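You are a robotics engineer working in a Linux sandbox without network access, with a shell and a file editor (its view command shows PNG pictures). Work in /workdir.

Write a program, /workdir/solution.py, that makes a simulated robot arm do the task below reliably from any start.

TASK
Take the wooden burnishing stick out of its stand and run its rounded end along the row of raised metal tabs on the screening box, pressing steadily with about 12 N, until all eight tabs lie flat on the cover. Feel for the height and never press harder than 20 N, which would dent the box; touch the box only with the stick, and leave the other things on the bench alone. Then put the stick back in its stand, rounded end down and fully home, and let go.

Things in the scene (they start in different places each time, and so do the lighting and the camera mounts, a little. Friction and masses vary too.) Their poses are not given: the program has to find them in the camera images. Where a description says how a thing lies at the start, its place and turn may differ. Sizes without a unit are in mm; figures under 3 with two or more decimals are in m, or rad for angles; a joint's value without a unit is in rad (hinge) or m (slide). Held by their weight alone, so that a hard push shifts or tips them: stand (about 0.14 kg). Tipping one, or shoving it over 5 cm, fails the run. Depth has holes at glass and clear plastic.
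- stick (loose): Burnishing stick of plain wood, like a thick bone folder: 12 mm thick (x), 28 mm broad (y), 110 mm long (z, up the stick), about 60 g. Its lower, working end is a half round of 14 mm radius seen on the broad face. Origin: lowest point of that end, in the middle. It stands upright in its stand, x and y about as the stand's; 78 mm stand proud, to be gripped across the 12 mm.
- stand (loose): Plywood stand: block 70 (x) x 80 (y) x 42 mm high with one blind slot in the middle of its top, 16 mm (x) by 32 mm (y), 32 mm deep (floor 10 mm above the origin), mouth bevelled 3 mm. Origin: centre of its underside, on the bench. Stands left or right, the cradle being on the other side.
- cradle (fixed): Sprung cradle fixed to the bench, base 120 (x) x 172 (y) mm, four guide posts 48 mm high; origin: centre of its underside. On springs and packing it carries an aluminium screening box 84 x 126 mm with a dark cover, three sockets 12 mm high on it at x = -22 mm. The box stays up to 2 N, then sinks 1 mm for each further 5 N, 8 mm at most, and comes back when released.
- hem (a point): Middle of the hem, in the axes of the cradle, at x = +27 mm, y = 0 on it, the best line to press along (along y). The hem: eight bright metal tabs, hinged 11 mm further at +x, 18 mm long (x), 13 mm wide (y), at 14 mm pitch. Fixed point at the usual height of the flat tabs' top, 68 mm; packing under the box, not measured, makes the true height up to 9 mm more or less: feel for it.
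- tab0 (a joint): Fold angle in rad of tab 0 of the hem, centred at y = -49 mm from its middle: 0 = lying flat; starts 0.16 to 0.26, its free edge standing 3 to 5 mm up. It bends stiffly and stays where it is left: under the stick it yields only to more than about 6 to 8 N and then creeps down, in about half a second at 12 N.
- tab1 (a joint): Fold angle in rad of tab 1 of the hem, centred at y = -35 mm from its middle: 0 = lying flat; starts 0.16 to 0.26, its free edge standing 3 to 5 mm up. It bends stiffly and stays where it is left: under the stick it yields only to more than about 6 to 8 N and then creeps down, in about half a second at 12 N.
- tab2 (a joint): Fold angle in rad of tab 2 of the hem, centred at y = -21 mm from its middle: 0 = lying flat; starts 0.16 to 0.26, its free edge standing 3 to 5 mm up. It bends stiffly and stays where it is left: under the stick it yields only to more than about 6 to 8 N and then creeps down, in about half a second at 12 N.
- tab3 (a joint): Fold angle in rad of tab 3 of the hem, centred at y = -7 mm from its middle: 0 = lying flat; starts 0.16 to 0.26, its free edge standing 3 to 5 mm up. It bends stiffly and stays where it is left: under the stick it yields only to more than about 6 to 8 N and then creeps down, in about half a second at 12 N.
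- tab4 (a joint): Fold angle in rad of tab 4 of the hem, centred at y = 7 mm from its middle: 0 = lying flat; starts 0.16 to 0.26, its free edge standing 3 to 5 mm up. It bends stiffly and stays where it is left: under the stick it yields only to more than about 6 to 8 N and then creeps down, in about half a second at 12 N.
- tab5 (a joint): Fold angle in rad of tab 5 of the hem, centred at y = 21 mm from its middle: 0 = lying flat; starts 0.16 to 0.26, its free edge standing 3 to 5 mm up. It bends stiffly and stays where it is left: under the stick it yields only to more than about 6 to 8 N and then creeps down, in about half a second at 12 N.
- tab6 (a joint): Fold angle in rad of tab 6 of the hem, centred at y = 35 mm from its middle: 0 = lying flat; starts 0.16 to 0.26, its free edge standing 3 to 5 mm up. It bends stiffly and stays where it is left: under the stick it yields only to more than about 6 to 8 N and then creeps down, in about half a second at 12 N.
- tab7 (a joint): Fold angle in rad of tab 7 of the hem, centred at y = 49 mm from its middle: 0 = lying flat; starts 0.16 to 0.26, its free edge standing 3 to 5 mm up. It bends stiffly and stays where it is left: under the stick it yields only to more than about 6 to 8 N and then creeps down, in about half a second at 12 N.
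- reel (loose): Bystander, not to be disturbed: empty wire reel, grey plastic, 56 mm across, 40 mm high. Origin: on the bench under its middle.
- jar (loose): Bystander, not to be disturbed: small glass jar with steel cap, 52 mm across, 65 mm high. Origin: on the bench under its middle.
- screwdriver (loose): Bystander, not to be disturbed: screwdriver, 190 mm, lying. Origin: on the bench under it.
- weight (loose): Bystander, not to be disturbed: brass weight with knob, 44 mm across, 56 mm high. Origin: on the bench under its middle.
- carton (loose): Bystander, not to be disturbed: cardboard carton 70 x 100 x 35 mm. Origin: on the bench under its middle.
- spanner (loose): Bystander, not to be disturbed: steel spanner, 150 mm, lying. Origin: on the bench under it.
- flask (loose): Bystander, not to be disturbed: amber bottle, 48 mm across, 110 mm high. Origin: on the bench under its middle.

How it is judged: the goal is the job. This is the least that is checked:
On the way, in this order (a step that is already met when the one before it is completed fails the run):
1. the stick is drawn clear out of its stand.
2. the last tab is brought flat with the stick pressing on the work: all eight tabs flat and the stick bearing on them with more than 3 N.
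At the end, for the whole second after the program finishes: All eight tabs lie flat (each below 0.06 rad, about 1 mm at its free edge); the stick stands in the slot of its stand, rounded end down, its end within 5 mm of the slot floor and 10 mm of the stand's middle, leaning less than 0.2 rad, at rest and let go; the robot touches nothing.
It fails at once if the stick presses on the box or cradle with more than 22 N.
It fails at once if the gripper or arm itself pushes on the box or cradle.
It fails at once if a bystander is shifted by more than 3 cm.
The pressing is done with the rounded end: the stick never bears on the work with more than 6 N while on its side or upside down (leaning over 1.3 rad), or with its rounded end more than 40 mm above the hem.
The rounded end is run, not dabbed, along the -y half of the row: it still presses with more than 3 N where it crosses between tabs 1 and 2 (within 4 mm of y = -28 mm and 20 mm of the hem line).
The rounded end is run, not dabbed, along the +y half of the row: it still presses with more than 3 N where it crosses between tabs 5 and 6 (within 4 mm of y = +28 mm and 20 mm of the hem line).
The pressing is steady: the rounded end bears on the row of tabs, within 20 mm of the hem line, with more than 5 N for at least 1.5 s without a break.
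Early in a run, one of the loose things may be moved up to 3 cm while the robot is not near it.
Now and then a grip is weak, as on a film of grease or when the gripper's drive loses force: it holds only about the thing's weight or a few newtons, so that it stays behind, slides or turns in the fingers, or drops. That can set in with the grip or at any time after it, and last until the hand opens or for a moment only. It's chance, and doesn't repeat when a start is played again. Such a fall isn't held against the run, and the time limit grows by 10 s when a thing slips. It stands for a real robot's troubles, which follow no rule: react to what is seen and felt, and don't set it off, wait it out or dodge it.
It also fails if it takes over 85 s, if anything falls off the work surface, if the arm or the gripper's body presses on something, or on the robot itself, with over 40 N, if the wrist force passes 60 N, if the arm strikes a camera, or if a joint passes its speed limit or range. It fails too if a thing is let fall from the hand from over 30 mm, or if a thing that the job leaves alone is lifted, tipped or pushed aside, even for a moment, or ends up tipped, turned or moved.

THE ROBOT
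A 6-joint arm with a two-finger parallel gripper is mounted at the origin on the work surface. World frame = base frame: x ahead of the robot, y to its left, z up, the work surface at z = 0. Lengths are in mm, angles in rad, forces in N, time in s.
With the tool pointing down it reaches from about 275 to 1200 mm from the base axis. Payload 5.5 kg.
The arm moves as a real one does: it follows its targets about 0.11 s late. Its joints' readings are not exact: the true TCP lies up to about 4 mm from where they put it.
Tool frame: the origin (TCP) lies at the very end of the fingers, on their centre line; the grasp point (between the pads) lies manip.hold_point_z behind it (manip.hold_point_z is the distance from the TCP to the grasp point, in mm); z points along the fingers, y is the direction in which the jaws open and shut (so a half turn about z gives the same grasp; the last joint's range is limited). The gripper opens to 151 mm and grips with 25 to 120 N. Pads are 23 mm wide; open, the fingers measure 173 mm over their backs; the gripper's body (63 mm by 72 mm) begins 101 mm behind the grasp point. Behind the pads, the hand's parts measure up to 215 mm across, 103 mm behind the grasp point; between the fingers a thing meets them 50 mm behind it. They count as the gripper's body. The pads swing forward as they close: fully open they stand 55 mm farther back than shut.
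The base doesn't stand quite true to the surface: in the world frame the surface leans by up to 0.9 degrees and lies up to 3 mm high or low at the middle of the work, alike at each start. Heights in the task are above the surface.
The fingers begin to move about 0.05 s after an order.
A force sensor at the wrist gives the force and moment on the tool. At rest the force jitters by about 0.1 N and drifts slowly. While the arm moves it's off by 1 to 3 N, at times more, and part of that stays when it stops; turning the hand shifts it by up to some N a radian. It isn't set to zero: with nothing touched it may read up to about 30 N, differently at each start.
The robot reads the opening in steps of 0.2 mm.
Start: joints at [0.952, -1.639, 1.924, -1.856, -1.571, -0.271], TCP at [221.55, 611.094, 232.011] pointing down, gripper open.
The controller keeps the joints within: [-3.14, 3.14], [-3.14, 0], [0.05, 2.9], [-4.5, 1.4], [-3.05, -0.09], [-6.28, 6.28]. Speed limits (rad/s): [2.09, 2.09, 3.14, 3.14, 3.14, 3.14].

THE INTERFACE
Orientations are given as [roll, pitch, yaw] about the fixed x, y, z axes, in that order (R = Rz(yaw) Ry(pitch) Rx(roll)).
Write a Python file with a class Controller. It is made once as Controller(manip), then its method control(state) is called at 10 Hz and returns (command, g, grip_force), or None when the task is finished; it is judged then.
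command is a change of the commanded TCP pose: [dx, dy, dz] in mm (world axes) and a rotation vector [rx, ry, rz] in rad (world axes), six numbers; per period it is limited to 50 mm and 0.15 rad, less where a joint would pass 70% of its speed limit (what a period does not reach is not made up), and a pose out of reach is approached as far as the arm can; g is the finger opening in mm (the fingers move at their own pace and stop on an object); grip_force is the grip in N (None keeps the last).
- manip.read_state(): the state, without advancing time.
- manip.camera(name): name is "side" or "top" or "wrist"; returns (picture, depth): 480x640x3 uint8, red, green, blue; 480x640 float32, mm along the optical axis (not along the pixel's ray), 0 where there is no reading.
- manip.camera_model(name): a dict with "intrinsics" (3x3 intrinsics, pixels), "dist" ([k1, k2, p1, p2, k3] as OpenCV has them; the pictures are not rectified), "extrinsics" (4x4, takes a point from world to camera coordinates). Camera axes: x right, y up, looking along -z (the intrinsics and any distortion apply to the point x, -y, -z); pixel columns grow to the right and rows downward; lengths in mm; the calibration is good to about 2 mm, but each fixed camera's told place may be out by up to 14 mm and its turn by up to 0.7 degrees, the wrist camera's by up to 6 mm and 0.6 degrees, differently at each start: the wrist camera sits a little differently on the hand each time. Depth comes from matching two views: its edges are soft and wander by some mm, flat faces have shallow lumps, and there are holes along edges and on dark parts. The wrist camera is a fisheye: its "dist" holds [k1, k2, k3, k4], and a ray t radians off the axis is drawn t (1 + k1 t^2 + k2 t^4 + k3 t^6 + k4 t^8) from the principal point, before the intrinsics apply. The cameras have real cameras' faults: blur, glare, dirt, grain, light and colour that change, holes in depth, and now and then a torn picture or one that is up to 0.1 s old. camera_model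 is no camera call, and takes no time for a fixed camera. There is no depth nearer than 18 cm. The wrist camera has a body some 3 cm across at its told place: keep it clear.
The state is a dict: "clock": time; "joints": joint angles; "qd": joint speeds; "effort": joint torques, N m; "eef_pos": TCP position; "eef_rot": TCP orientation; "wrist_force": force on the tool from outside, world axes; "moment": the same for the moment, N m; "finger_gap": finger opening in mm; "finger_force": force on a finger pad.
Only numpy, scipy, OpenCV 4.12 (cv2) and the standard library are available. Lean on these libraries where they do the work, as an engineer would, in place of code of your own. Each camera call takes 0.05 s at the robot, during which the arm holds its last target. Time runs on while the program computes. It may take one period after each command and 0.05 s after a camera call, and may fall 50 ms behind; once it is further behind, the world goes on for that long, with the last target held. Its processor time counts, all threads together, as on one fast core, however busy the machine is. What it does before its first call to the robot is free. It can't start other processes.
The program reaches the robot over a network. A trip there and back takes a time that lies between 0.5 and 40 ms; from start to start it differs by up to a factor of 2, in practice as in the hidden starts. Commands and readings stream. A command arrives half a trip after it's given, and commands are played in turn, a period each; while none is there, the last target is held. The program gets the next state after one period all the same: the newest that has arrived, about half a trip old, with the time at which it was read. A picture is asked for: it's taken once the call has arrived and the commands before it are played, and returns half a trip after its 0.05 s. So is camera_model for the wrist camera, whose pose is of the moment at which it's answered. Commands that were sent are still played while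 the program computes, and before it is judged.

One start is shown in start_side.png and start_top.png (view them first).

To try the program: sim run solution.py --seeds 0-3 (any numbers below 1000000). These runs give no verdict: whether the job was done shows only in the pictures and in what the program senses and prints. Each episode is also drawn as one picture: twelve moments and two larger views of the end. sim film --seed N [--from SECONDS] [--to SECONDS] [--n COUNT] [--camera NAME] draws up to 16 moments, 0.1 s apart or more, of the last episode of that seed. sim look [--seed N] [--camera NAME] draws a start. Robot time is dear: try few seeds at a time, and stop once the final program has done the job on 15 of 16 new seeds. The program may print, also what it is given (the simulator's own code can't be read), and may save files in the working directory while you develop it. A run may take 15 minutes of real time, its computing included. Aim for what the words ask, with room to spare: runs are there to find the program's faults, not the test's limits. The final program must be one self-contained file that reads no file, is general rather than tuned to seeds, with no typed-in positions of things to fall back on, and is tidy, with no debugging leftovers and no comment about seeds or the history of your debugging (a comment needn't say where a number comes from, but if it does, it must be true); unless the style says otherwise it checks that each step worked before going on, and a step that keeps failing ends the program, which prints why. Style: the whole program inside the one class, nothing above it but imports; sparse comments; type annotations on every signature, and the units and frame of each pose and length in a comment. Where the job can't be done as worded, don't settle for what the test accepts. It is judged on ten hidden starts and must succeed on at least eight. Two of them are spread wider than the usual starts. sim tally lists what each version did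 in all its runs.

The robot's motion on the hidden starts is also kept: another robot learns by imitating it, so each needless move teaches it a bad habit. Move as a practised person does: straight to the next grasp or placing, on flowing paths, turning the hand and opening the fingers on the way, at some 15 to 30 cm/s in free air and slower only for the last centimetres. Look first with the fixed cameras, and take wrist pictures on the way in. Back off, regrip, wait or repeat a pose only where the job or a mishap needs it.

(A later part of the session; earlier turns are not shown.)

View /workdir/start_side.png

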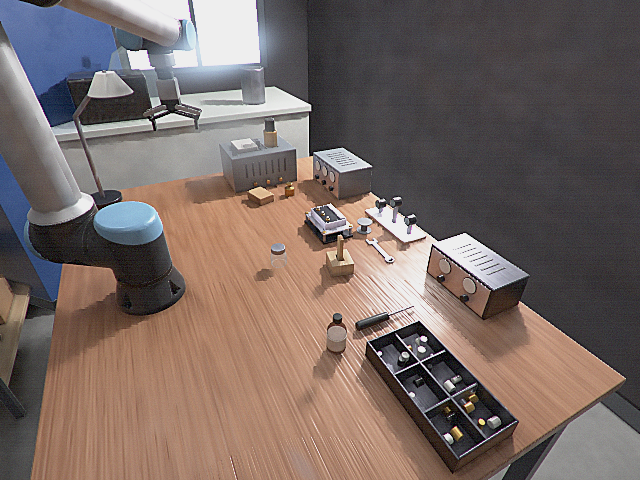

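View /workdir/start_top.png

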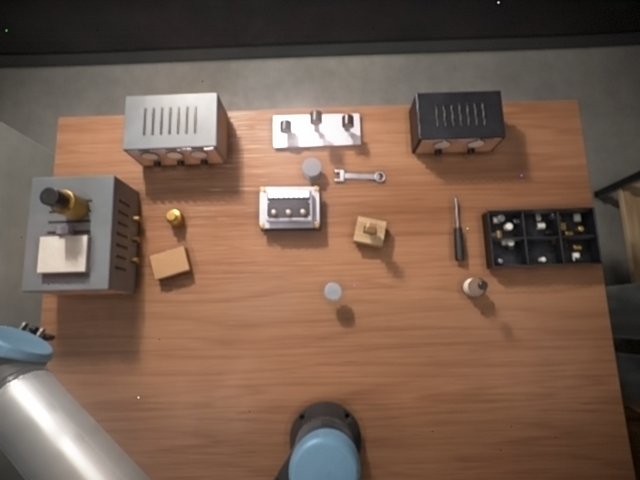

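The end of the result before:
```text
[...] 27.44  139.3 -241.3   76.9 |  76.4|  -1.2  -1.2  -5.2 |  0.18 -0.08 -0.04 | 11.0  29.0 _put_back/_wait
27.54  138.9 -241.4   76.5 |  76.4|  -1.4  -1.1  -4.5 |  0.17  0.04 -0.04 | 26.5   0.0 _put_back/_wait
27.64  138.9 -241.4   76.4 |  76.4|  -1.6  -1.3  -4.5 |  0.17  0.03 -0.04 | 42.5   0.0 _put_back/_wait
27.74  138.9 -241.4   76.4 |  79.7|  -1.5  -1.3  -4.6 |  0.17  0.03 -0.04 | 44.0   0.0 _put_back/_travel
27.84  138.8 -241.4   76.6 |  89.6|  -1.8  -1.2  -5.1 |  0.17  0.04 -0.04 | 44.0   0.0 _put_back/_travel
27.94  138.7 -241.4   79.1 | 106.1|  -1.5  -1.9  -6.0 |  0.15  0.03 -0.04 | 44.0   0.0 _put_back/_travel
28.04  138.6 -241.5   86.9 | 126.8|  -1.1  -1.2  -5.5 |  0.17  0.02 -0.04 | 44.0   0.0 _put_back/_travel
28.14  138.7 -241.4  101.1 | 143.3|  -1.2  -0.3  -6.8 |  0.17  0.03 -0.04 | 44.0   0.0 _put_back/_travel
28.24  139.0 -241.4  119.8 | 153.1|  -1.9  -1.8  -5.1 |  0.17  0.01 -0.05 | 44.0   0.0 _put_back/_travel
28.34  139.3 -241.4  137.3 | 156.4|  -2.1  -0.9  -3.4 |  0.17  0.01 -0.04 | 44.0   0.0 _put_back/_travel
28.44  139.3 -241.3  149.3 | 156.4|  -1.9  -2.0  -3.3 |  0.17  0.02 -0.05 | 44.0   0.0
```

```bash
cd /workdir; cat > v.py <<'E'
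from lib import *
rows=[]
for k in (0,1):
    r=pickle.load(open(f'data/run{k}.pkl','rb'));m=r['models']['wrist'];s0=r['state0']
    R=Ro.from_euler('xyz',s0['eef_rot']).as_matrix();D=rays(m,True)@np.linalg.inv(m['extrinsics'])[:3,:3].T@R
    a=[];b=[]
    for n,(im,dep),i,st,sn in r['pics']:
        if n!='wrist':continue
        print(k,i,r['log'][i][0]['clock'],st['clock'],r['log'][i][0]['eef_pos'],st['eef_pos'])
        if st['finger_gap']>20 or len(a)>=5: continue
        Q=sn['eye']+D*dep[...,None]
        c=np.zeros((480,384,3),np.uint8)
        for p in Q[(dep>0)&(abs(Q[...,1])<3)&(abs(Q[...,0])<60)&(Q[...,2]<100)]: cv2.circle(c,(int(192+p[0]*3),int(200+p[2]*3)),1,(255,255,0),-1)
        cv2.rectangle(c,(192-42,200-138),(192+42,200+192),(90,90,200))
        a.append(c);b.append(cv2.resize(im[215:335,250:370,::-1],None,fx=3.2,fy=3.2,interpolation=2))
    rows+=[np.hstack(b),np.hstack(a)]
cv2.imwrite('a.png',np.vstack(rows))
E
python3 v.py
```

View /workdir/a.png

View /workdir/pics/film_14_1.png

```text
0 29 3.4917 3.5667 [473.935 -28.015 184.875] [477.429 -37.336 179.033]
0 48 5.5667 5.65 [475.795 -56.027 133.024] [475.83  -56.019 131.936]
0 77 8.6333 8.7083 [474.539 -48.357  86.131] [474.676 -48.404  93.76 ]
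0 93 10.3083 10.3833 [498.844 172.1   192.635] [499.226 177.151 184.916]
0 98 10.9333 11.0083 [493.721 179.893 145.214] [492.642 179.726 139.319]
0 221 23.3583 23.4417 [547.817 254.236 121.88 ] [547.156 254.257 125.517]
0 239 25.2417 25.3167 [475.891 -43.737 151.094] [475.059 -46.456 142.298]
0 242 25.6917 25.7667 [474.813 -48.475 124.865] [474.773 -48.439 120.086]
0 268 28.4417 28.525 [475.169 -48.645 149.302] [475.108 -48.611 154.37 ]
1 18 2.4 2.4833 [448.08  303.285 175.2  ] [453.061 296.105 166.825]
1 39 4.675 4.75 [478.959 266.694 129.951] [478.961 266.717 128.884]
1 68 7.7417 7.8167 [468.258 270.022  84.691] [468.405 270.08   92.35 ]
1 93 10.3167 10.4 [ 643.012 -238.496  195.539] [ 646.014 -247.686  188.435]
1 97 10.8667 10.9417 [ 651.71  -269.954  164.392] [ 652.607 -274.106  159.478]
1 214 22.6917 22.7667 [ 599.837 -192.368  140.085] [ 599.111 -191.855  143.129]
1 237 25.0667 25.15 [470.291 263.541 149.42 ] [468.955 267.723 140.01 ]
1 240 25.5167 25.5917 [468.594 270.127 123.49 ] [468.493 270.109 118.652]
1 266 28.2667 28.35 [468.93  270.2   147.894] [468.901 270.169 152.983]
```

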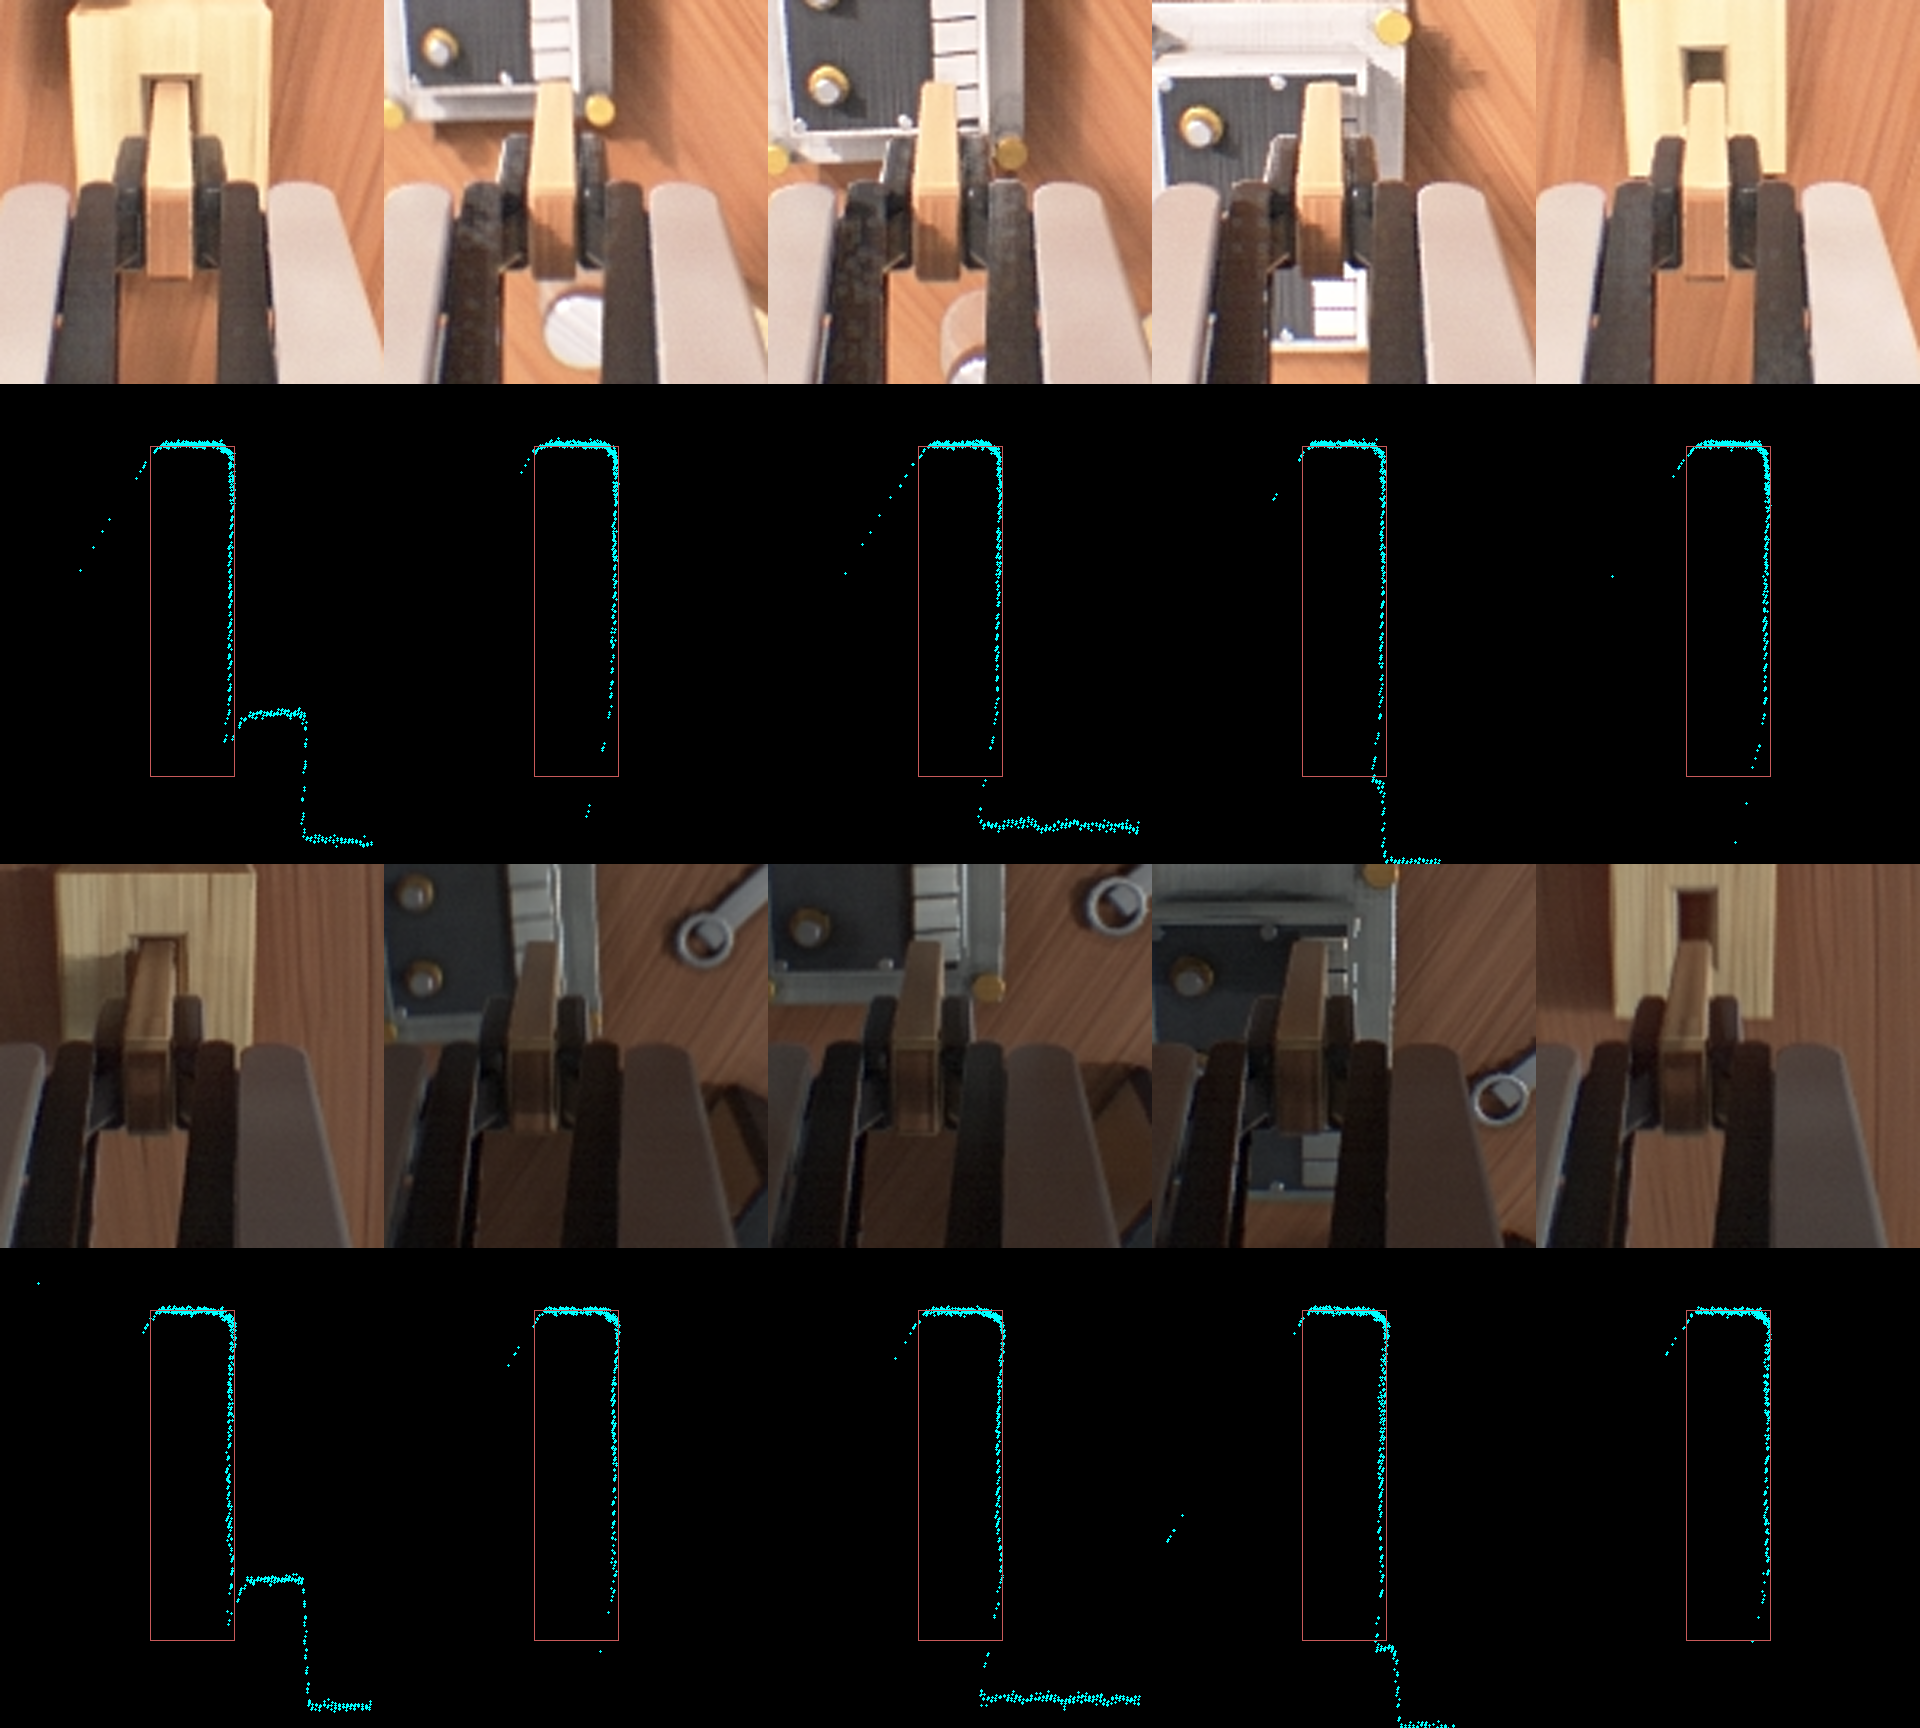

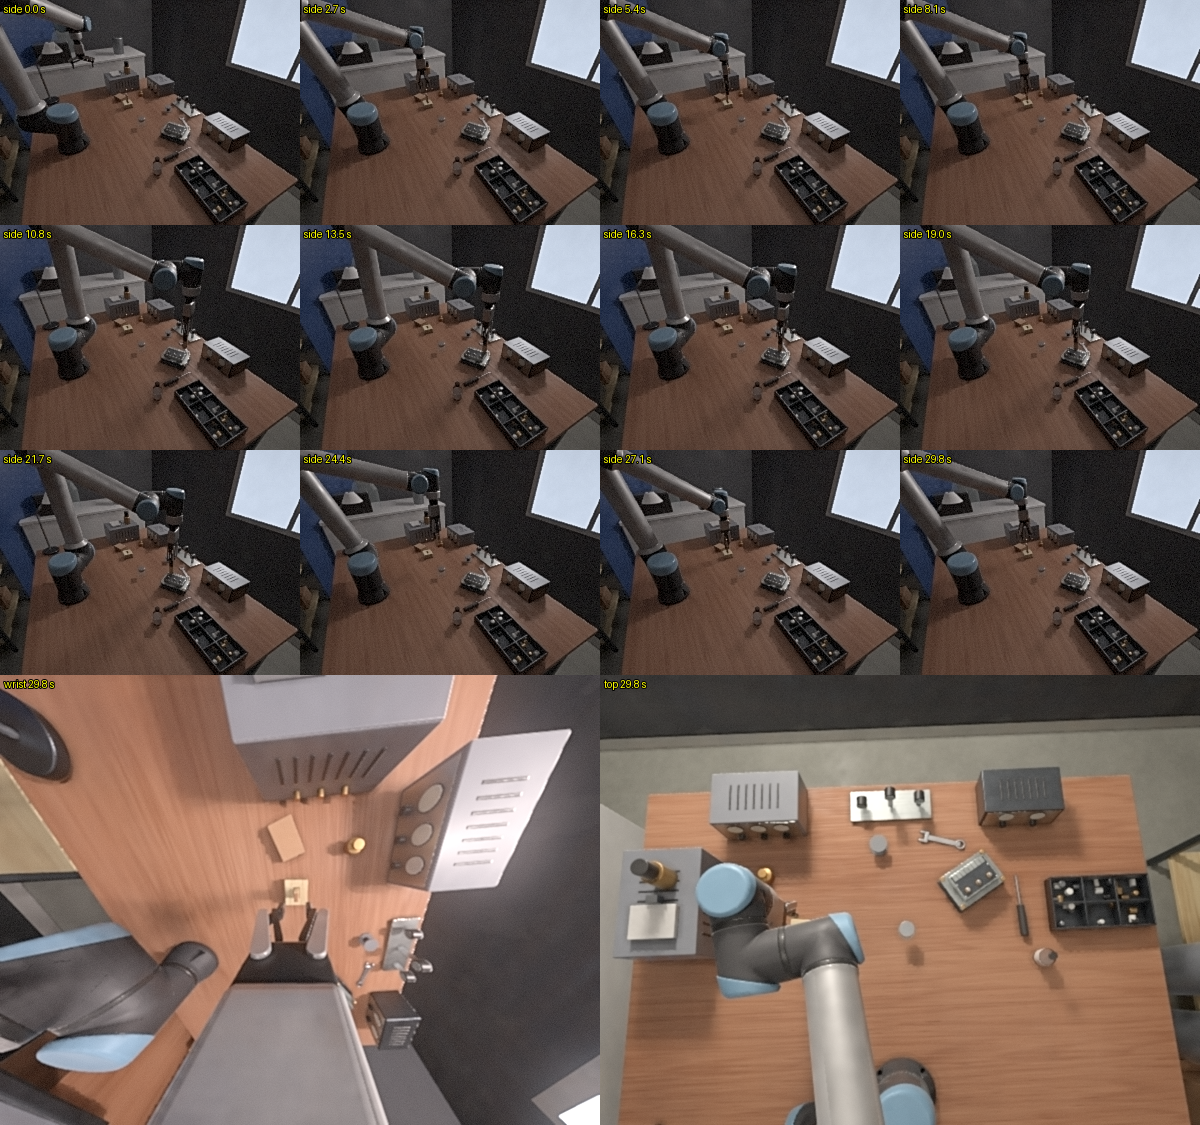

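```bash
cd /workdir; cat > edit.py <<'E'
import re
s=open('solution.py').read()
def between(a,b,new):
    global s
    i=s.index(a);j=s.index(b,i) if b else len(s);s=s[:i]+new+s[j:]
def rep(a,b):
    global s
    assert s.count(a)==1,(a,s.count(a));s=s.replace(a,b)
def save(): open('solution.py','w').write(s)
E
cat > e1.py <<'E'
from edit import *
rep("import Generator","import Callable, Generator")
rep("GRIP_DEPTH, OPENING = 46.0","GRIP_DEPTH, OPENING = 43.0")
rep("PAD_EDGE = 10.5","PAD_EDGE = 11.0")
rep("= 100.0, 12.0","= 110.0, 12.0")
rep('''kept failing."""
''','''kept failing."""

    class Lost(Exception):
        """The stick is not where it should be."""
''')
rep('[70:370, 140:480] @','  @'[1:])
rep("        self.eye_fixes = 0\n","""        self.eye_fixes = 0
        self.holding = False
        self.tip, self.hold = np.zeros(3), self.STICK_TO_TOOL  # the stick's origin (mm) and axes, tool frame
        self.hem_height = 68.0  # mm
        self.reached = -self.END_TAB_Y  # mm along the stroke, from the hem's middle
        self.flat = False
""")
between("    def _job(","    # ---- geometry",'''    def _job(self) -> Generator:
        self._survey()
        for _ in range(5):
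            try:
                yield from self._take()
                if (yield from self._draw()) and not self.flat:
                    yield from self._burnish()
                if (yield from self._put_back()) and self.flat:
                    print("Done: the tabs feel flat and the stick is home.")
                    return
            except self.Lost:
                print("Lost the stick; looking for it.")
                if (yield from self._recover()) and self.flat:
                    print("Done: the tabs feel flat and the stick is home.")
                    return
        raise self.Failure("the stick keeps slipping")

    def _recover(self) -> Generator:
        self.holding, self.gap = False, self.OPENING
        for _ in range(8):
            yield self._step(self.pos + self.moved / 2)
        self._wrist_view()
        if np.linalg.norm(self.pos[:2] - self.stand[:2]) > 50:
            raise self.Failure("dropped")
        return False

    def _take(self) -> Generator:
        top = self.SLOT_FLOOR + self.STICK_LENGTH  # height, mm
        self.gap = self.OPENING
        if np.linalg.norm(self._above(self.stand, top + 12) - self.pos) > 20:
            yield from self._fly(self._above(self.stand, top + 12), self._down(self.stand[2]), 0, 65)
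            yield from self._look(self._see_stand, "the stand")
            yield from self._descend(self._above(self.stand, top + 12), self._down(self.stand[2]), 50)
        yield from self._look(self._see_stand_and_stick, "the stick in its stand")
        self.gap = 30.0
        yield from self._descend(self._above(self.head, self.head[2] - self.GRIP_DEPTH), self._down(self.stand[2]), 0)
        self.tip, self.hold = np.array([0, 0, self.STICK_LENGTH - self.GRIP_DEPTH]), self.STICK_TO_TOOL
        yield from self._grip()

    def _grip(self) -> Generator:
        self.gap = 0.0
        for period in range(8):
            before = self.state["finger_gap"]
            # Rising a little makes up for the pads' forward swing.
            yield self._step(self.pos + [0, 0, 0.5 * (period < 2)])
            if period and (self.state["finger_force"] > 0.7 * self.GRIP_FORCE or before - self.state["finger_gap"] < 0.3):
                break
        self.holding = True

    def _draw(self) -> Generator:
        # Start the lift, and tell whether the stick comes along while the slot still guards it.
        gripped = self.tip[2]
        yield from self._travel([self.pos + [0, 0, 26]], self.rot, 110, 90)
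        yield from self._look(self._see_hold, "the stick in the fingers")
        firm = self.tip[2] - gripped < 7 and self.state["finger_force"] > 0.4 * self.GRIP_FORCE
        if not firm:
            print("The grip is weak; taking a new one.")
        return firm

    def _burnish(self) -> Generator:
        if self.surveyed_stand is not None:
            # The top camera's error is much the same at the box as at the stand.
            self.box[:2] += np.clip(self.stand[:2] - self.surveyed_stand, -25, 25)
            self.surveyed_stand = None
        yield from self._fly(*self._over_hem(self.reached, 24), 35, 45)
        yield from self._look(self._see_box, "the box")
        yield from self._descend(*self._over_hem(self.reached, 24), 40)
        for _ in range(4):
            yield from self._look(self._see_box, "the box")
            if not self._well_held():
                print("The stick has shifted in the fingers; taking a new grip at the stand.")
                return
            yield from self._descend(*self._over_hem(self.reached, 10), 8)
            if not (yield from self._stroke()):
                print("The stick slides under load; gripping again.")
                self.slides += 1
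                if self.slides % 2 == 0:
                    return
                # It rests on the hem while the fingers ease off for one period.
                self.holding, self.gap = False, self.STICK_THICKNESS + 9
                yield self._step(self.pos)
                yield from self._grip()
                yield from self._look(self._see_hold, "the stick in the fingers")
            if self.flat:
                return
            yield from self._travel([self.pos + [0, 0, 24]], self.rot, 100, 0)
        raise self.Failure("the tabs will not lie flat")

    def _stroke(self) -> Generator:
        # Feel for the hem and run along it under force control; False if the stick slides instead.
        readings, force = [self.state["wrist_force"]], np.zeros(3)
        y, level, floor = self.reached, 10.0, -9.0  # mm: along the stroke; commanded and least height over the hem
        while force[2] < 3:
            level -= 0.8
            yield self._step(*self._over_hem(y, level))
            zero = np.median(readings[:10], axis=0)
            self.zero = zero
            readings.append(self.state["wrist_force"])
            force = readings[-1] - zero
            if level < floor:
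                self.tip = self.tip - self.hold.apply([0, 0, level])
                return False
        profile, speed, settled, last = [], 0.0, 0, np.inf
        for _ in range(250):
            force = self.state["wrist_force"] - zero
            lag = self.state["eef_pos"] - self.pos
            felt = level + lag[2] + max(force[2] - 2, 0) / self.SPRING  # the unloaded surface, mm over the hem
            if felt < floor:
                self.tip = self.tip - self.hold.apply([0, 0, felt])
                return False
            pressing = force[2] > 0.6 * self.PRESS_FORCE
            settled = settled + 1 if force[2] > 0.85 * self.PRESS_FORCE and last - felt < 0.15 else 0
            last = felt
            if pressing and (profile or settled >= 2):
                profile.append((y + lag @ self._along(), felt))
                floor = min(height for _, height in profile[:-8] or profile) - 2
                self.reached = max(y - 10, self.reached)
                if y >= self.END_TAB_Y and not self.moved[:2].any() and settled >= 2:
                    self._judge(np.array(profile))
                    return True
                speed = min(speed + self.STROKE_SPEED / 2, self.STROKE_SPEED)
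            else:
                speed = 0.0
            y = min(y + speed * self.PERIOD, self.END_TAB_Y)
            # The last step has yet to show in the force; a tab's side load counts once it is large.
            load = max(force[2], np.linalg.norm(force) - 2.5) - 0.7 * self.SPRING * self.moved[2]
            level += np.clip(0.5 * (load - self.PRESS_FORCE) / self.SPRING, -0.7, 1.5)
            yield self._step(*self._over_hem(y, level))
        raise self.Failure("the pressing force will not settle")

    def _judge(self, profile: np.ndarray) -> None:
        # profile: (mm along the stroke, felt height in mm). Flat tabs lie on one nearly level line.
        middles = [y for y in np.linspace(-self.END_TAB_Y, self.END_TAB_Y, 8) if y > profile[0, 0] - 2]
        heights = np.array([np.percentile(profile[abs(profile[:, 0] - y) < 5, 1], 30) for y in middles])
        proud = min((heights - slope * np.array(middles) for slope in np.linspace(-0.025, 0.025, 21)), key=np.std)
        raised = np.flatnonzero(proud - proud.min() > 0.5)
        print("felt", heights, proud - proud.min())
        self.flat = len(raised) == 0
        if not self.flat:
            print("A tab still stands proud; going over it again.")
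            self.reached = max(middles[raised[0]] - 14, -self.END_TAB_Y)

    def _put_back(self) -> Generator:
        # Returns whether the stick is seen to be home.
        mouth = self.STAND_HEIGHT  # height, mm
        if np.linalg.norm(self._tip_point()[:2] - self.stand[:2]) > 20:
            yield from self._fly(*self._over_slot(mouth + 25), 15, 20)
        for _ in range(4):
            if self._tip_point()[2] > mouth:
                yield from self._look(self._see_stand_and_hold, "the stand")
                pos, rot = self._over_slot(mouth + 18)
                if np.linalg.norm((pos - self.pos)[:2]) > 4 or (rot * self.rot.inv()).magnitude() > 0.08:
                    yield from self._descend(pos, rot, 0)
                    yield from self._look(self._see_stand_and_hold, "the stand")
                yield from self._descend(*self._over_slot(mouth + 5), 20)
            if (yield from self._seat()):
                break
            print("The stick caught on the stand; aiming again.")
            yield from self._travel([self.pos + [0, 0, mouth + 20 - self._tip_point()[2]]], self.rot, 100, 0)
        else:
            raise self.Failure("the stick will not go into its slot")
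        self.holding, self.gap = False, self.OPENING
        for _ in range(10):
            yield self._step(self.pos)
            if self.state["finger_force"] < 1 and self.state["finger_gap"] > 20:
                break
        else:
            raise self.Failure("the fingers will not open")
        yield from self._travel([self._above(self.pos, self.SLOT_FLOOR + self.STICK_LENGTH + 22)], self.rot, 200, 0)
        view = yield from self._look(self._see_stand, "the stand")
        if not self._see_stick(view) and not self._see_stick(self._wrist_view()):
            raise self.Lost
        return self._is_home()

    def _seat(self) -> Generator:
        # Lower the stick until it is stopped, gently at the slot's mouth and floor; True if at the floor.
        readings = [self.state["wrist_force"][2]]
        while (height := self._tip_point()[2]) > self.SLOT_FLOOR - 6 and readings[-1] - np.median(readings) < 3:
            drop = 2.0 if height > self.STAND_HEIGHT - 4 else np.clip(0.5 * (height - self.SLOT_FLOOR - 2), 0.6, 6)
            yield self._step(self.pos - [0, 0, drop])
            readings.append(self.state["wrist_force"][2])
        yield self._step(np.array([*self.pos[:2], self.state["eef_pos"][2]]))
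        view = yield from self._look(self._see_hold, "the stick in the fingers")
        self.bench = view.bench
        print("seat", self._tip_point(), np.array(readings) - np.median(readings))
        return self._tip_point()[2] < self.SLOT_FLOOR + 5

    def _well_held(self) -> bool:
        return 48 < self.tip[2] < 82 and (self.hold * self.STICK_TO_TOOL.inv()).magnitude() < 0.25

    def _is_home(self) -> bool:
        lean = np.linalg.norm(self.head[:2] - self.stand[:2]) / self.STICK_LENGTH
        return lean < 0.15 and self.head[2] < self.SLOT_FLOOR + self.STICK_LENGTH + 4

''')
between("    def _hem(","    def _down(",'''    def _along(self) -> np.ndarray:
        # The stroke's direction in the world; self.box is turned so that this is its +y.
        return np.array([-np.sin(self.box[2]), np.cos(self.box[2]), 0])

    def _carrying(self, point: np.ndarray, yaw: float) -> tuple[np.ndarray, Rotation]:
        # TCP pose (world, mm) that stands the held stick upright on a world point (mm).
        rot = Rotation.from_euler("z", yaw) * self.hold.inv()
        return point - rot.apply(self.tip), rot

    def _over_hem(self, y: float, level: float) -> tuple[np.ndarray, Rotation]:
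        # TCP pose (world, mm) with the stick's end y mm along the stroke, `level` mm over the flat tabs.
        offset = Rotation.from_euler("z", self.box[2]).apply([self.hem_side * self.HEM_X, y, 0])
        return self._carrying(self._above(self.box + offset, self.hem_height + level), self.box[2])

    def _over_slot(self, height: float) -> tuple[np.ndarray, Rotation]:
        # TCP pose (world, mm) with the stick's end on the slot's axis at a height (mm).
        return self._carrying(self._above(self.stand, height), self.stand[2])

    def _tip_point(self) -> np.ndarray:
        # The held stick's end as (world x, world y, height) in mm.
        point = self.pos + self.rot.apply(self.tip)
        return point - [0, 0, self._above(point, 0)[2]]

''')
rep("        self.flat = False\n        self.script","        self.flat = False\n        self.slides = 0\n        self.hem_side = 1\n        self.script")
between("        rot = self.rot if rot is None else rot","        corners = np.array",'''        if self.holding and self.state["finger_gap"] < 3:
            raise self.Lost
        rot = self.rot if rot is None else rot
        self.moved, turn = pos - self.pos, (rot * self.rot.inv()).as_rotvec()
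        self.pos, self.rot = pos, rot
        return [*self.moved, *turn], self.gap, self.GRIP_FORCE

    def _travel(self, points: list, rot: Rotation, speed: float, end_speed: float,
                turn_after: float = 0.0, short: float = 0.0) -> Generator:
        # Through TCP points (world mm) with rounded corners, at speeds in mm/s. The hand turns once
        # `turn_after` mm are covered, and the move hands over `short` mm before the last point.
''')
rep("np.linspace(0, run[-1], 120)","np.linspace(0, max(run[-1] - short, run[-1] / 4), 120)")
rep("np.zeros(3) if rot is None else (rot * start","(rot * start")
rep("begin = np.interp(turn_after, s, times) / times[-1]","begin = min(np.interp(turn_after, s, times) / times[-1], 0.5)")
between("    def _fly(","    # ---- vision",'''    def _fly(self, goal: np.ndarray, rot: Rotation, rise: float, short: float) -> Generator:
        # Arc over the things on the bench towards goal (TCP, world mm): straight up for the first
        # `rise` mm, and handing over on the way down, `short` mm before the goal.
        line = np.linspace(self.pos, goal, 21)
        hang = np.linalg.norm(self.tip) if self.holding else 0.0
        distance = np.linalg.norm(line[:, None, :2] - self.obstacles[:, :2], axis=2)
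        clearance = np.select([distance < 45, distance < 125], [hang + 35, 55 - 0.5 * distance], -np.inf)
        floor = (self.obstacles[:, 2] + clearance).max(axis=1)
        first = max(self.pos[2] + 2 * rise, floor[:11].max() + 10)
        last = max(goal[2] + 85, floor[10:].max() + 10)
        points = [[*goal[:2], last], goal]
        if first > self.pos[2] + 10:
            points.insert(0, [*self.pos[:2], max(first, last - 20)])
        yield from self._travel(points, rot, self.SPEED, 45 + 1.2 * short, rise, short)

    def _descend(self, goal: np.ndarray, rot: Rotation, end_speed: float) -> Generator:
        # Curve from the present heading onto the vertical over goal (TCP, world mm).
        drop = max(self.pos[2] - goal[2], 1.0)
        ahead = self.moved * min(1.0, 0.2 * drop / (np.linalg.norm(self.moved) + 1e-9))
        yield from self._travel([self.pos + ahead, goal + [0, 0, 0.6 * drop], goal], rot, 150, end_speed)

''')
between("    def _wrist_view(","    def _align_eye(",'''    def _wrist_view(self, window: tuple = np.s_[130:340, 205:415]) -> SimpleNamespace:
        # Per pixel, in mm: tool (tool frame); points (world x, world y, height) and their rays from eye.
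        picture, depth = (image[window] for image in self.manip.camera("wrist"))
        valid, offsets = depth > 0, self.eye_rays[window] * depth[..., None]
        self._align_eye(self.eye + offsets[valid], self.state["finger_gap"])
        tool = self.eye + offsets
        rot = Rotation.from_euler("xyz", self.state["eef_rot"]).as_matrix()
        eye, rays = rot @ self.eye + self.state["eef_pos"], self.eye_rays[window] @ rot.T
        hand = cv2.morphologyEx(np.uint8(tool[..., 2] < 0), cv2.MORPH_OPEN, np.ones((5, 5)))
        clear = valid & (cv2.dilate(hand, np.ones((7, 7))) == 0)
        bench = self._fit_bench((eye + rays * depth[..., None])[clear])
        eye[2] -= bench @ [eye[0], eye[1], 1]
        rays[..., 2] -= rays[..., :2] @ bench[:2]
        return SimpleNamespace(picture=picture, valid=valid, clear=clear, tool=tool, eye=eye, rays=rays,
                               points=eye + rays * depth[..., None], bench=bench)

    def _look(self, see: Callable[[SimpleNamespace], bool], what: str) -> Generator:
        # Take wrist pictures until `see` accepts one, braking if the first will not do.
        for _ in range(6):
            view = self._wrist_view()
            if see(view):
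                return view
            print("retry", what)
            yield self._step(self.pos + 0.3 * self.moved)
        raise self.Failure(f"the wrist camera cannot make out {what}")

''')
rep("skirt: float, bonus","skirt: float, yaws: np.ndarray, bonus")
rep("in np.radians(np.arange(-90, 90, 7.5)):","in yaws:")
rep("        corner = np.array(self.MAP_CORNER)\n","        corner, yaws = np.array(self.MAP_CORNER), np.radians(np.arange(-90, 90, 7.5))\n")
rep("self.BOX_HALF, 28)","self.BOX_HALF, 28, yaws)")
rep("self.STAND_HALF, 0, stick)","self.STAND_HALF, 0, yaws, stick)")
rep("> 140]\n","> 140]\n                self.surveyed_stand = self.stand[:2].copy()\n")
between("    def _fit_stand(",None,'''    def _find_block(self, view: SimpleNamespace, near: np.ndarray, half: tuple, skirt: float,
                    band: tuple) -> np.ndarray:
        # Rough place, about the place `near`, of a block whose top lies in a band of heights (mm).
        corner = near[:2] - 35 * self.CELL
        heights = self._height_map(view.points[view.clear], corner, (71, 71))
        unseen = 0.5 * np.isnan(heights)
        far = np.hypot(*np.mgrid[-35:36, -35:36]) * self.CELL > 70
        top = (heights > band[0]) & (heights < band[1])
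        return self._match_block(top + unseen, (heights < 25) + unseen, corner, half, skirt, near[2:], -1.0 * far)[0]

    def _below(self, view: SimpleNamespace, height: float) -> np.ndarray:
        # Pixels clear of the hand and of all that stands over a height (mm).
        over = np.uint8(view.valid & (view.points[..., 2] > height))
        return view.clear & (cv2.dilate(over, np.ones((5, 5))) == 0)

    def _see_stand(self, view: SimpleNamespace) -> bool:
        top = self.STAND_HEIGHT
        usable = self._below(view, top + 10)
        place = self._find_block(view, self.stand, self.STAND_HALF, 0, (top - 4, top + 5))
        place, misfit = self._fit_block(view, usable, place, self.STAND_HALF, top, top / 2)
        if misfit > 0.025:
            fits = [self._fit_block(view, usable, place - [0, 0, turn], self.STAND_HALF, top, top / 2)
                    for turn in (0, np.copysign(np.pi / 2, place[2]))]
            place, misfit = fits[fits[1][1] < fits[0][1]]
        print("stand", place, round(misfit, 3), round(view.bench @ [*place[:2], 1], 1))
        if misfit > 0.05:
            return False
        self.stand, self.bench = place, view.bench
        return True

    def _see_stick(self, view: SimpleNamespace) -> bool:
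        # Sets head, the middle of the standing stick's top, as (world x, world y, height) in mm.
        points = view.points[view.clear]
        points = points[(points[:, 2] > 108) & (np.linalg.norm(points[:, :2] - self.stand[:2], axis=1) < 35)]
        if len(points) < 40:
            return False
        top = np.percentile(points[:, 2], 70)
        guess = np.array([*np.median(points[:, :2], axis=0), self.stand[2]])
        half = (self.STICK_THICKNESS / 2, self.STICK_RADIUS)
        place, misfit = self._fit_block(view, view.clear, guess, half, top, top - 30)
        self.head = np.array([*place[:2], top])
        print("head", self._local(place, self.stand), round(top, 1), round(misfit, 3))
        return misfit < 0.09

    def _see_hold(self, view: SimpleNamespace) -> bool:
        # The stick can only slide and turn in the tool's xz plane: fit its side and top there (mm).
        points = view.tool[view.valid & (abs(view.tool - [0, 0, -40]) < (70, 3, 72)).all(axis=2)]
        points = points[np.unique(np.rint(points[:, ::2] / 1.5), axis=0, return_index=True)[1]]
        if len(points) < 15:
            return False
        pivot = np.array([0, 0, -self.manip.hold_point_z])
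        up = self.hold.apply([0, 0, 1])
        across = np.cross([0, 1, 0], up)
        half = abs(self.hold.inv().apply(across)) @ [self.STICK_THICKNESS / 2, self.STICK_RADIUS, 0]

        def misfit(shift: np.ndarray) -> np.ndarray:
            # shift: mm across and up the stick, and rad about tool y at the grasp point.
            back = Rotation.from_rotvec([0, -shift[2], 0]).apply(points - pivot) + pivot - self.tip
            outside = np.maximum(abs(back @ across - shift[0]) - half, back @ up - shift[1] - self.STICK_LENGTH)
            return np.r_[outside, 0.02 * shift]

        for turn in (0, 0.3, -0.3, 0.7, -0.7, 1.2, -1.2):
            fit = least_squares(misfit, [0, 0, turn], loss="soft_l1", x_scale=[1, 1, 0.03], ftol=1e-4, max_nfev=30)
            if np.mean(abs(fit.fun) < 2) < 0.85:
                end = np.percentile((points - pivot) @ Rotation.from_rotvec([0, turn, 0]).apply(up), 95)
                slide = end + (pivot - self.tip) @ up - self.STICK_LENGTH - 1
                fit = least_squares(misfit, [0, slide, turn], loss="soft_l1", x_scale=[1, 1, 0.03], ftol=1e-4, max_nfev=30)
            print("hold", fit.x, round(np.mean(abs(fit.fun) < 2), 2), len(points))
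            if np.mean(abs(fit.fun) < 2) > 0.8:
                swing = Rotation.from_rotvec([0, fit.x[2], 0])
                self.tip = pivot + swing.apply(self.tip + fit.x[0] * across + fit.x[1] * up - pivot)
                self.hold = swing * self.hold
                return True
        return False

    def _see_stand_and_stick(self, view: SimpleNamespace) -> bool:
        return self._see_stand(view) and self._see_stick(view)

    def _see_stand_and_hold(self, view: SimpleNamespace) -> bool:
        return self._see_hold(view) and self._see_stand(view)

    def _see_box(self, view: SimpleNamespace) -> bool:
        place = self._find_block(view, self.box, self.BOX_HALF, 24, (54, 92))
        cover = view.clear & (abs(self._local(view.points, place)) < (14, 50)).all(axis=2)
        if cover.sum() < 100:
            return False
        top = np.median(view.points[cover][:, 2])
        usable = self._below(view, top + 14)
        for _ in range(2):
            place, misfit = self._fit_block(view, usable, place, self.BOX_HALF, top, top - 13)
        local = self._local(self._cut(view, top), place)
        strips = [usable & (abs(local - (side * self.HEM_X, 0)) < (6, 52)).all(axis=2) for side in (1, -1)]
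        print("box", place, round(misfit, 3), round(top, 1), round(view.bench @ [*place[:2], 1], 1))
        if misfit > 0.06 or min(strip.sum() for strip in strips) < 50:
            return False
        if self.reached == -self.END_TAB_Y:
            shades = [np.median(view.picture[strip]) for strip in strips]
            print("shades", shades)
            self.hem_side = 1 if shades[0] > shades[1] else -1
        self.box, self.hem_height, self.bench = place, top + 1.5, view.bench
        return self._see_hold(view)
''')
save()
E
python3 e1.py; ./go.sh 0-3
```

```text
seed 0: ran (26.45 s, 0.37 s of it while the program computed)
  peaks (forces smoothed over 0.04 s; joint_speed as a share of its limit): {'wrist_N': 15.67, 'joint_speed': 0.49}
  printed:
    stand [470.825 -46.768   0.2  ] 0.013 4.7
    stand [473.029 -50.618   0.197] 0.013 5.9
    head [1.478 1.439] 120.3 0.014
    hold [ 0.656 -4.236 -0.002] 0.9 102
    box [495.837 227.509  -0.592] 0.019 57.2 3.1
    shades [np.float64(237.0), np.float64(111.0)]
    hold [-0.328 -0.016 -0.013] 0.94 96
    box [497.439 229.886  -0.603] 0.02 57.0 3.0
    shades [np.float64(236.0), np.float64(108.0)]
    hold [0.161 0.291 0.017] 0.96 90
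    felt [-1.343 -1.356 -1.243 -1.125 -1.096 -1.033 -1.018 -1.009] [0.157 0.073 0.116 0.164 0.123 0.116 0.062 0.   ]
    hold [ 0.196 -0.102 -0.01 ] 0.91 101
    stand [472.982 -50.954   0.202] 0.01 6.2
    hold [-0.112 -0.007  0.011] 0.92 99
    seat [472.758 -49.86   10.09 ] [-1.243 -0.386  0.092 -0.211 -0.079 -0.096  0.667  0.811  0.495 -0.633 -0.221 -0.275  0.     0.019  0.095 -0.15   0.139  0.199  0.161  0.138 -0.197 -0.08
      5.627]
    stand [472.873 -50.526   0.208] 0.009 1.0
    head [ 0.488 -2.883] 120.0 0.014
    Done: the tabs feel flat and the stick is home.
seed 1: ran (27.26 s, 0.37 s of it while the program computed)
  peaks (forces smoothed over 0.04 s; joint_speed as a share of its limit): {'wrist_N': 13.18, 'joint_speed': 0.3}
  printed:
    stand [464.302 271.405  -0.062] 0.01 4.0
    stand [466.681 269.061  -0.086] 0.013 4.7
    head [0.665 1.68 ] 119.5 0.011
    hold [ 0.432 -4.208 -0.018] 0.96 103
    box [ 600.469 -242.242    0.566] 0.014 70.3 7.9
    shades [np.float64(118.0), np.float64(41.0)]
    hold [0.738 0.355 0.013] 0.98 120
    box [ 602.136 -244.429    0.569] 0.015 70.4 7.7
    shades [np.float64(125.0), np.float64(41.0)]
    hold [-0.158 -0.393 -0.008] 0.98 119
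    felt [-2.689 -2.776 -2.684 -2.739 -2.762 -2.679 -2.726 -2.795] [0.107 0.02  0.112 0.056 0.033 0.116 0.07  0.   ]
    hold [-0.371 -0.154  0.007] 0.98 105
    stand [466.456 268.167  -0.085] 0.01 5.0
    hold [ 0.039  0.205 -0.016] 0.98 103
    seat [466.334 266.735   9.502] [-0.231 -0.073  0.23   0.162  0.027  0.209  0.377  0.121  0.542 -0.412 -0.677 -0.037 -0.239  0.126  0.018 -0.098 -0.086  0.283  0.201 -0.061 -0.142 -0.277
     -0.144  0.     5.464]
    stand [466.479 268.604  -0.076] 0.01 -0.3
    head [ 0.288 -0.25 ] 119.6 0.014
    Done: the tabs feel flat and the stick is home.
seed 2: ran (27.07 s, 0.39 s of it while the program computed)
  peaks (forces smoothed over 0.04 s; joint_speed as a share of its limit): {'wrist_N': 13.96, 'joint_speed': 0.29}
  printed:
    stand [ 601.376 -150.722   -0.416] 0.01 7.4
    stand [ 604.934 -155.341   -0.407] 0.014 8.5
    head [0.68  1.853] 118.9 0.023
    hold [ 1.725 -5.942 -0.032] 0.89 106
    box [611.951 108.916  -0.074] 0.017 67.9 6.2
    shades [np.float64(141.0), np.float64(63.0)]
    hold [-0.3    0.017  0.021] 0.96 96
    box [611.995 112.305  -0.081] 0.017 67.8 -0.5
    shades [np.float64(145.0), np.float64(64.0)]
    hold [ 0.048  0.025 -0.017] 0.93 113
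    felt [2.32  2.2   2.2   2.234 2.301 2.29  2.309 2.275] [0.121 0.001 0.    0.035 0.101 0.091 0.109 0.075]
    hold [ 0.093 -0.159  0.002] 0.92 101
    stand [ 605.214 -155.706   -0.401] 0.014 9.1
    hold [-0.089  0.147  0.008] 0.97 107
    seat [ 605.519 -154.986    9.804] [-0.985 -0.799 -0.008  0.304 -0.399 -0.163  0.813  0.688 -0.007 -0.707 -0.906 -0.175  0.101 -0.066 -0.008  0.128  0.115  0.271  0.259  0.038  0.246  0.187
     -0.102  0.083  0.229  0.    -0.144]
    stand [ 604.564 -155.743   -0.397] 0.015 1.5
    head [ 1.012 -7.553] 118.1 0.011
    Done: the tabs feel flat and the stick is home.
seed 3: ran (27.56 s, 0.37 s of it while the program computed)
  peaks (forces smoothed over 0.04 s; joint_speed as a share of its limit): {'wrist_N': 13.42, 'joint_speed': 0.33}
  printed:
    stand [487.888 133.952  -0.3  ] 0.014 7.0
    stand [490.568 130.318  -0.323] 0.011 6.9
    head [-0.088  2.178] 119.6 0.018
    hold [-0.23  -4.2   -0.034] 1.0 95
    box [ 562.478 -216.4      0.315] 0.016 66.5 9.5
    shades [np.float64(139.0), np.float64(63.0)]
    hold [0.336 0.013 0.014] 0.96 103
    box [ 563.308 -218.279    0.31 ] 0.014 66.6 9.3
    shades [np.float64(139.0), np.float64(62.0)]
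    hold [ 0.429 -0.261 -0.003] 0.95 105
    felt [-2.822 -2.877 -2.804 -2.78  -2.796 -2.78  -2.787 -2.841] [0.055 0.    0.072 0.096 0.08  0.097 0.09  0.035]
    hold [-0.449  0.29  -0.009] 0.93 110
    stand [490.076 129.763  -0.303] 0.012 7.6
    hold [ 0.105 -0.213  0.007] 0.93 116
    seat [490.234 130.268   9.252] [-1.014 -0.626 -0.322 -0.071 -0.016 -0.281  0.682 -0.221 -0.06  -0.292 -0.58   0.132 -0.038  0.15   0.     0.171  0.058  0.178  0.32   0.193 -0.056  0.05
      0.075  0.168  5.832]
    stand [490.046 130.148  -0.311] 0.011 2.1
    head [-0.127 -3.248] 119.4 0.019
    Done: the tabs feel flat and the stick is home.
seed 0 drawn, picture: /workdir/pics/film_18_0.png
seed 1 drawn, picture: /workdir/pics/film_18_1.png
seed 2 drawn, picture: /workdir/pics/film_18_2.png
seed 3 drawn, picture: /workdir/pics/film_18_3.png
4 run
```

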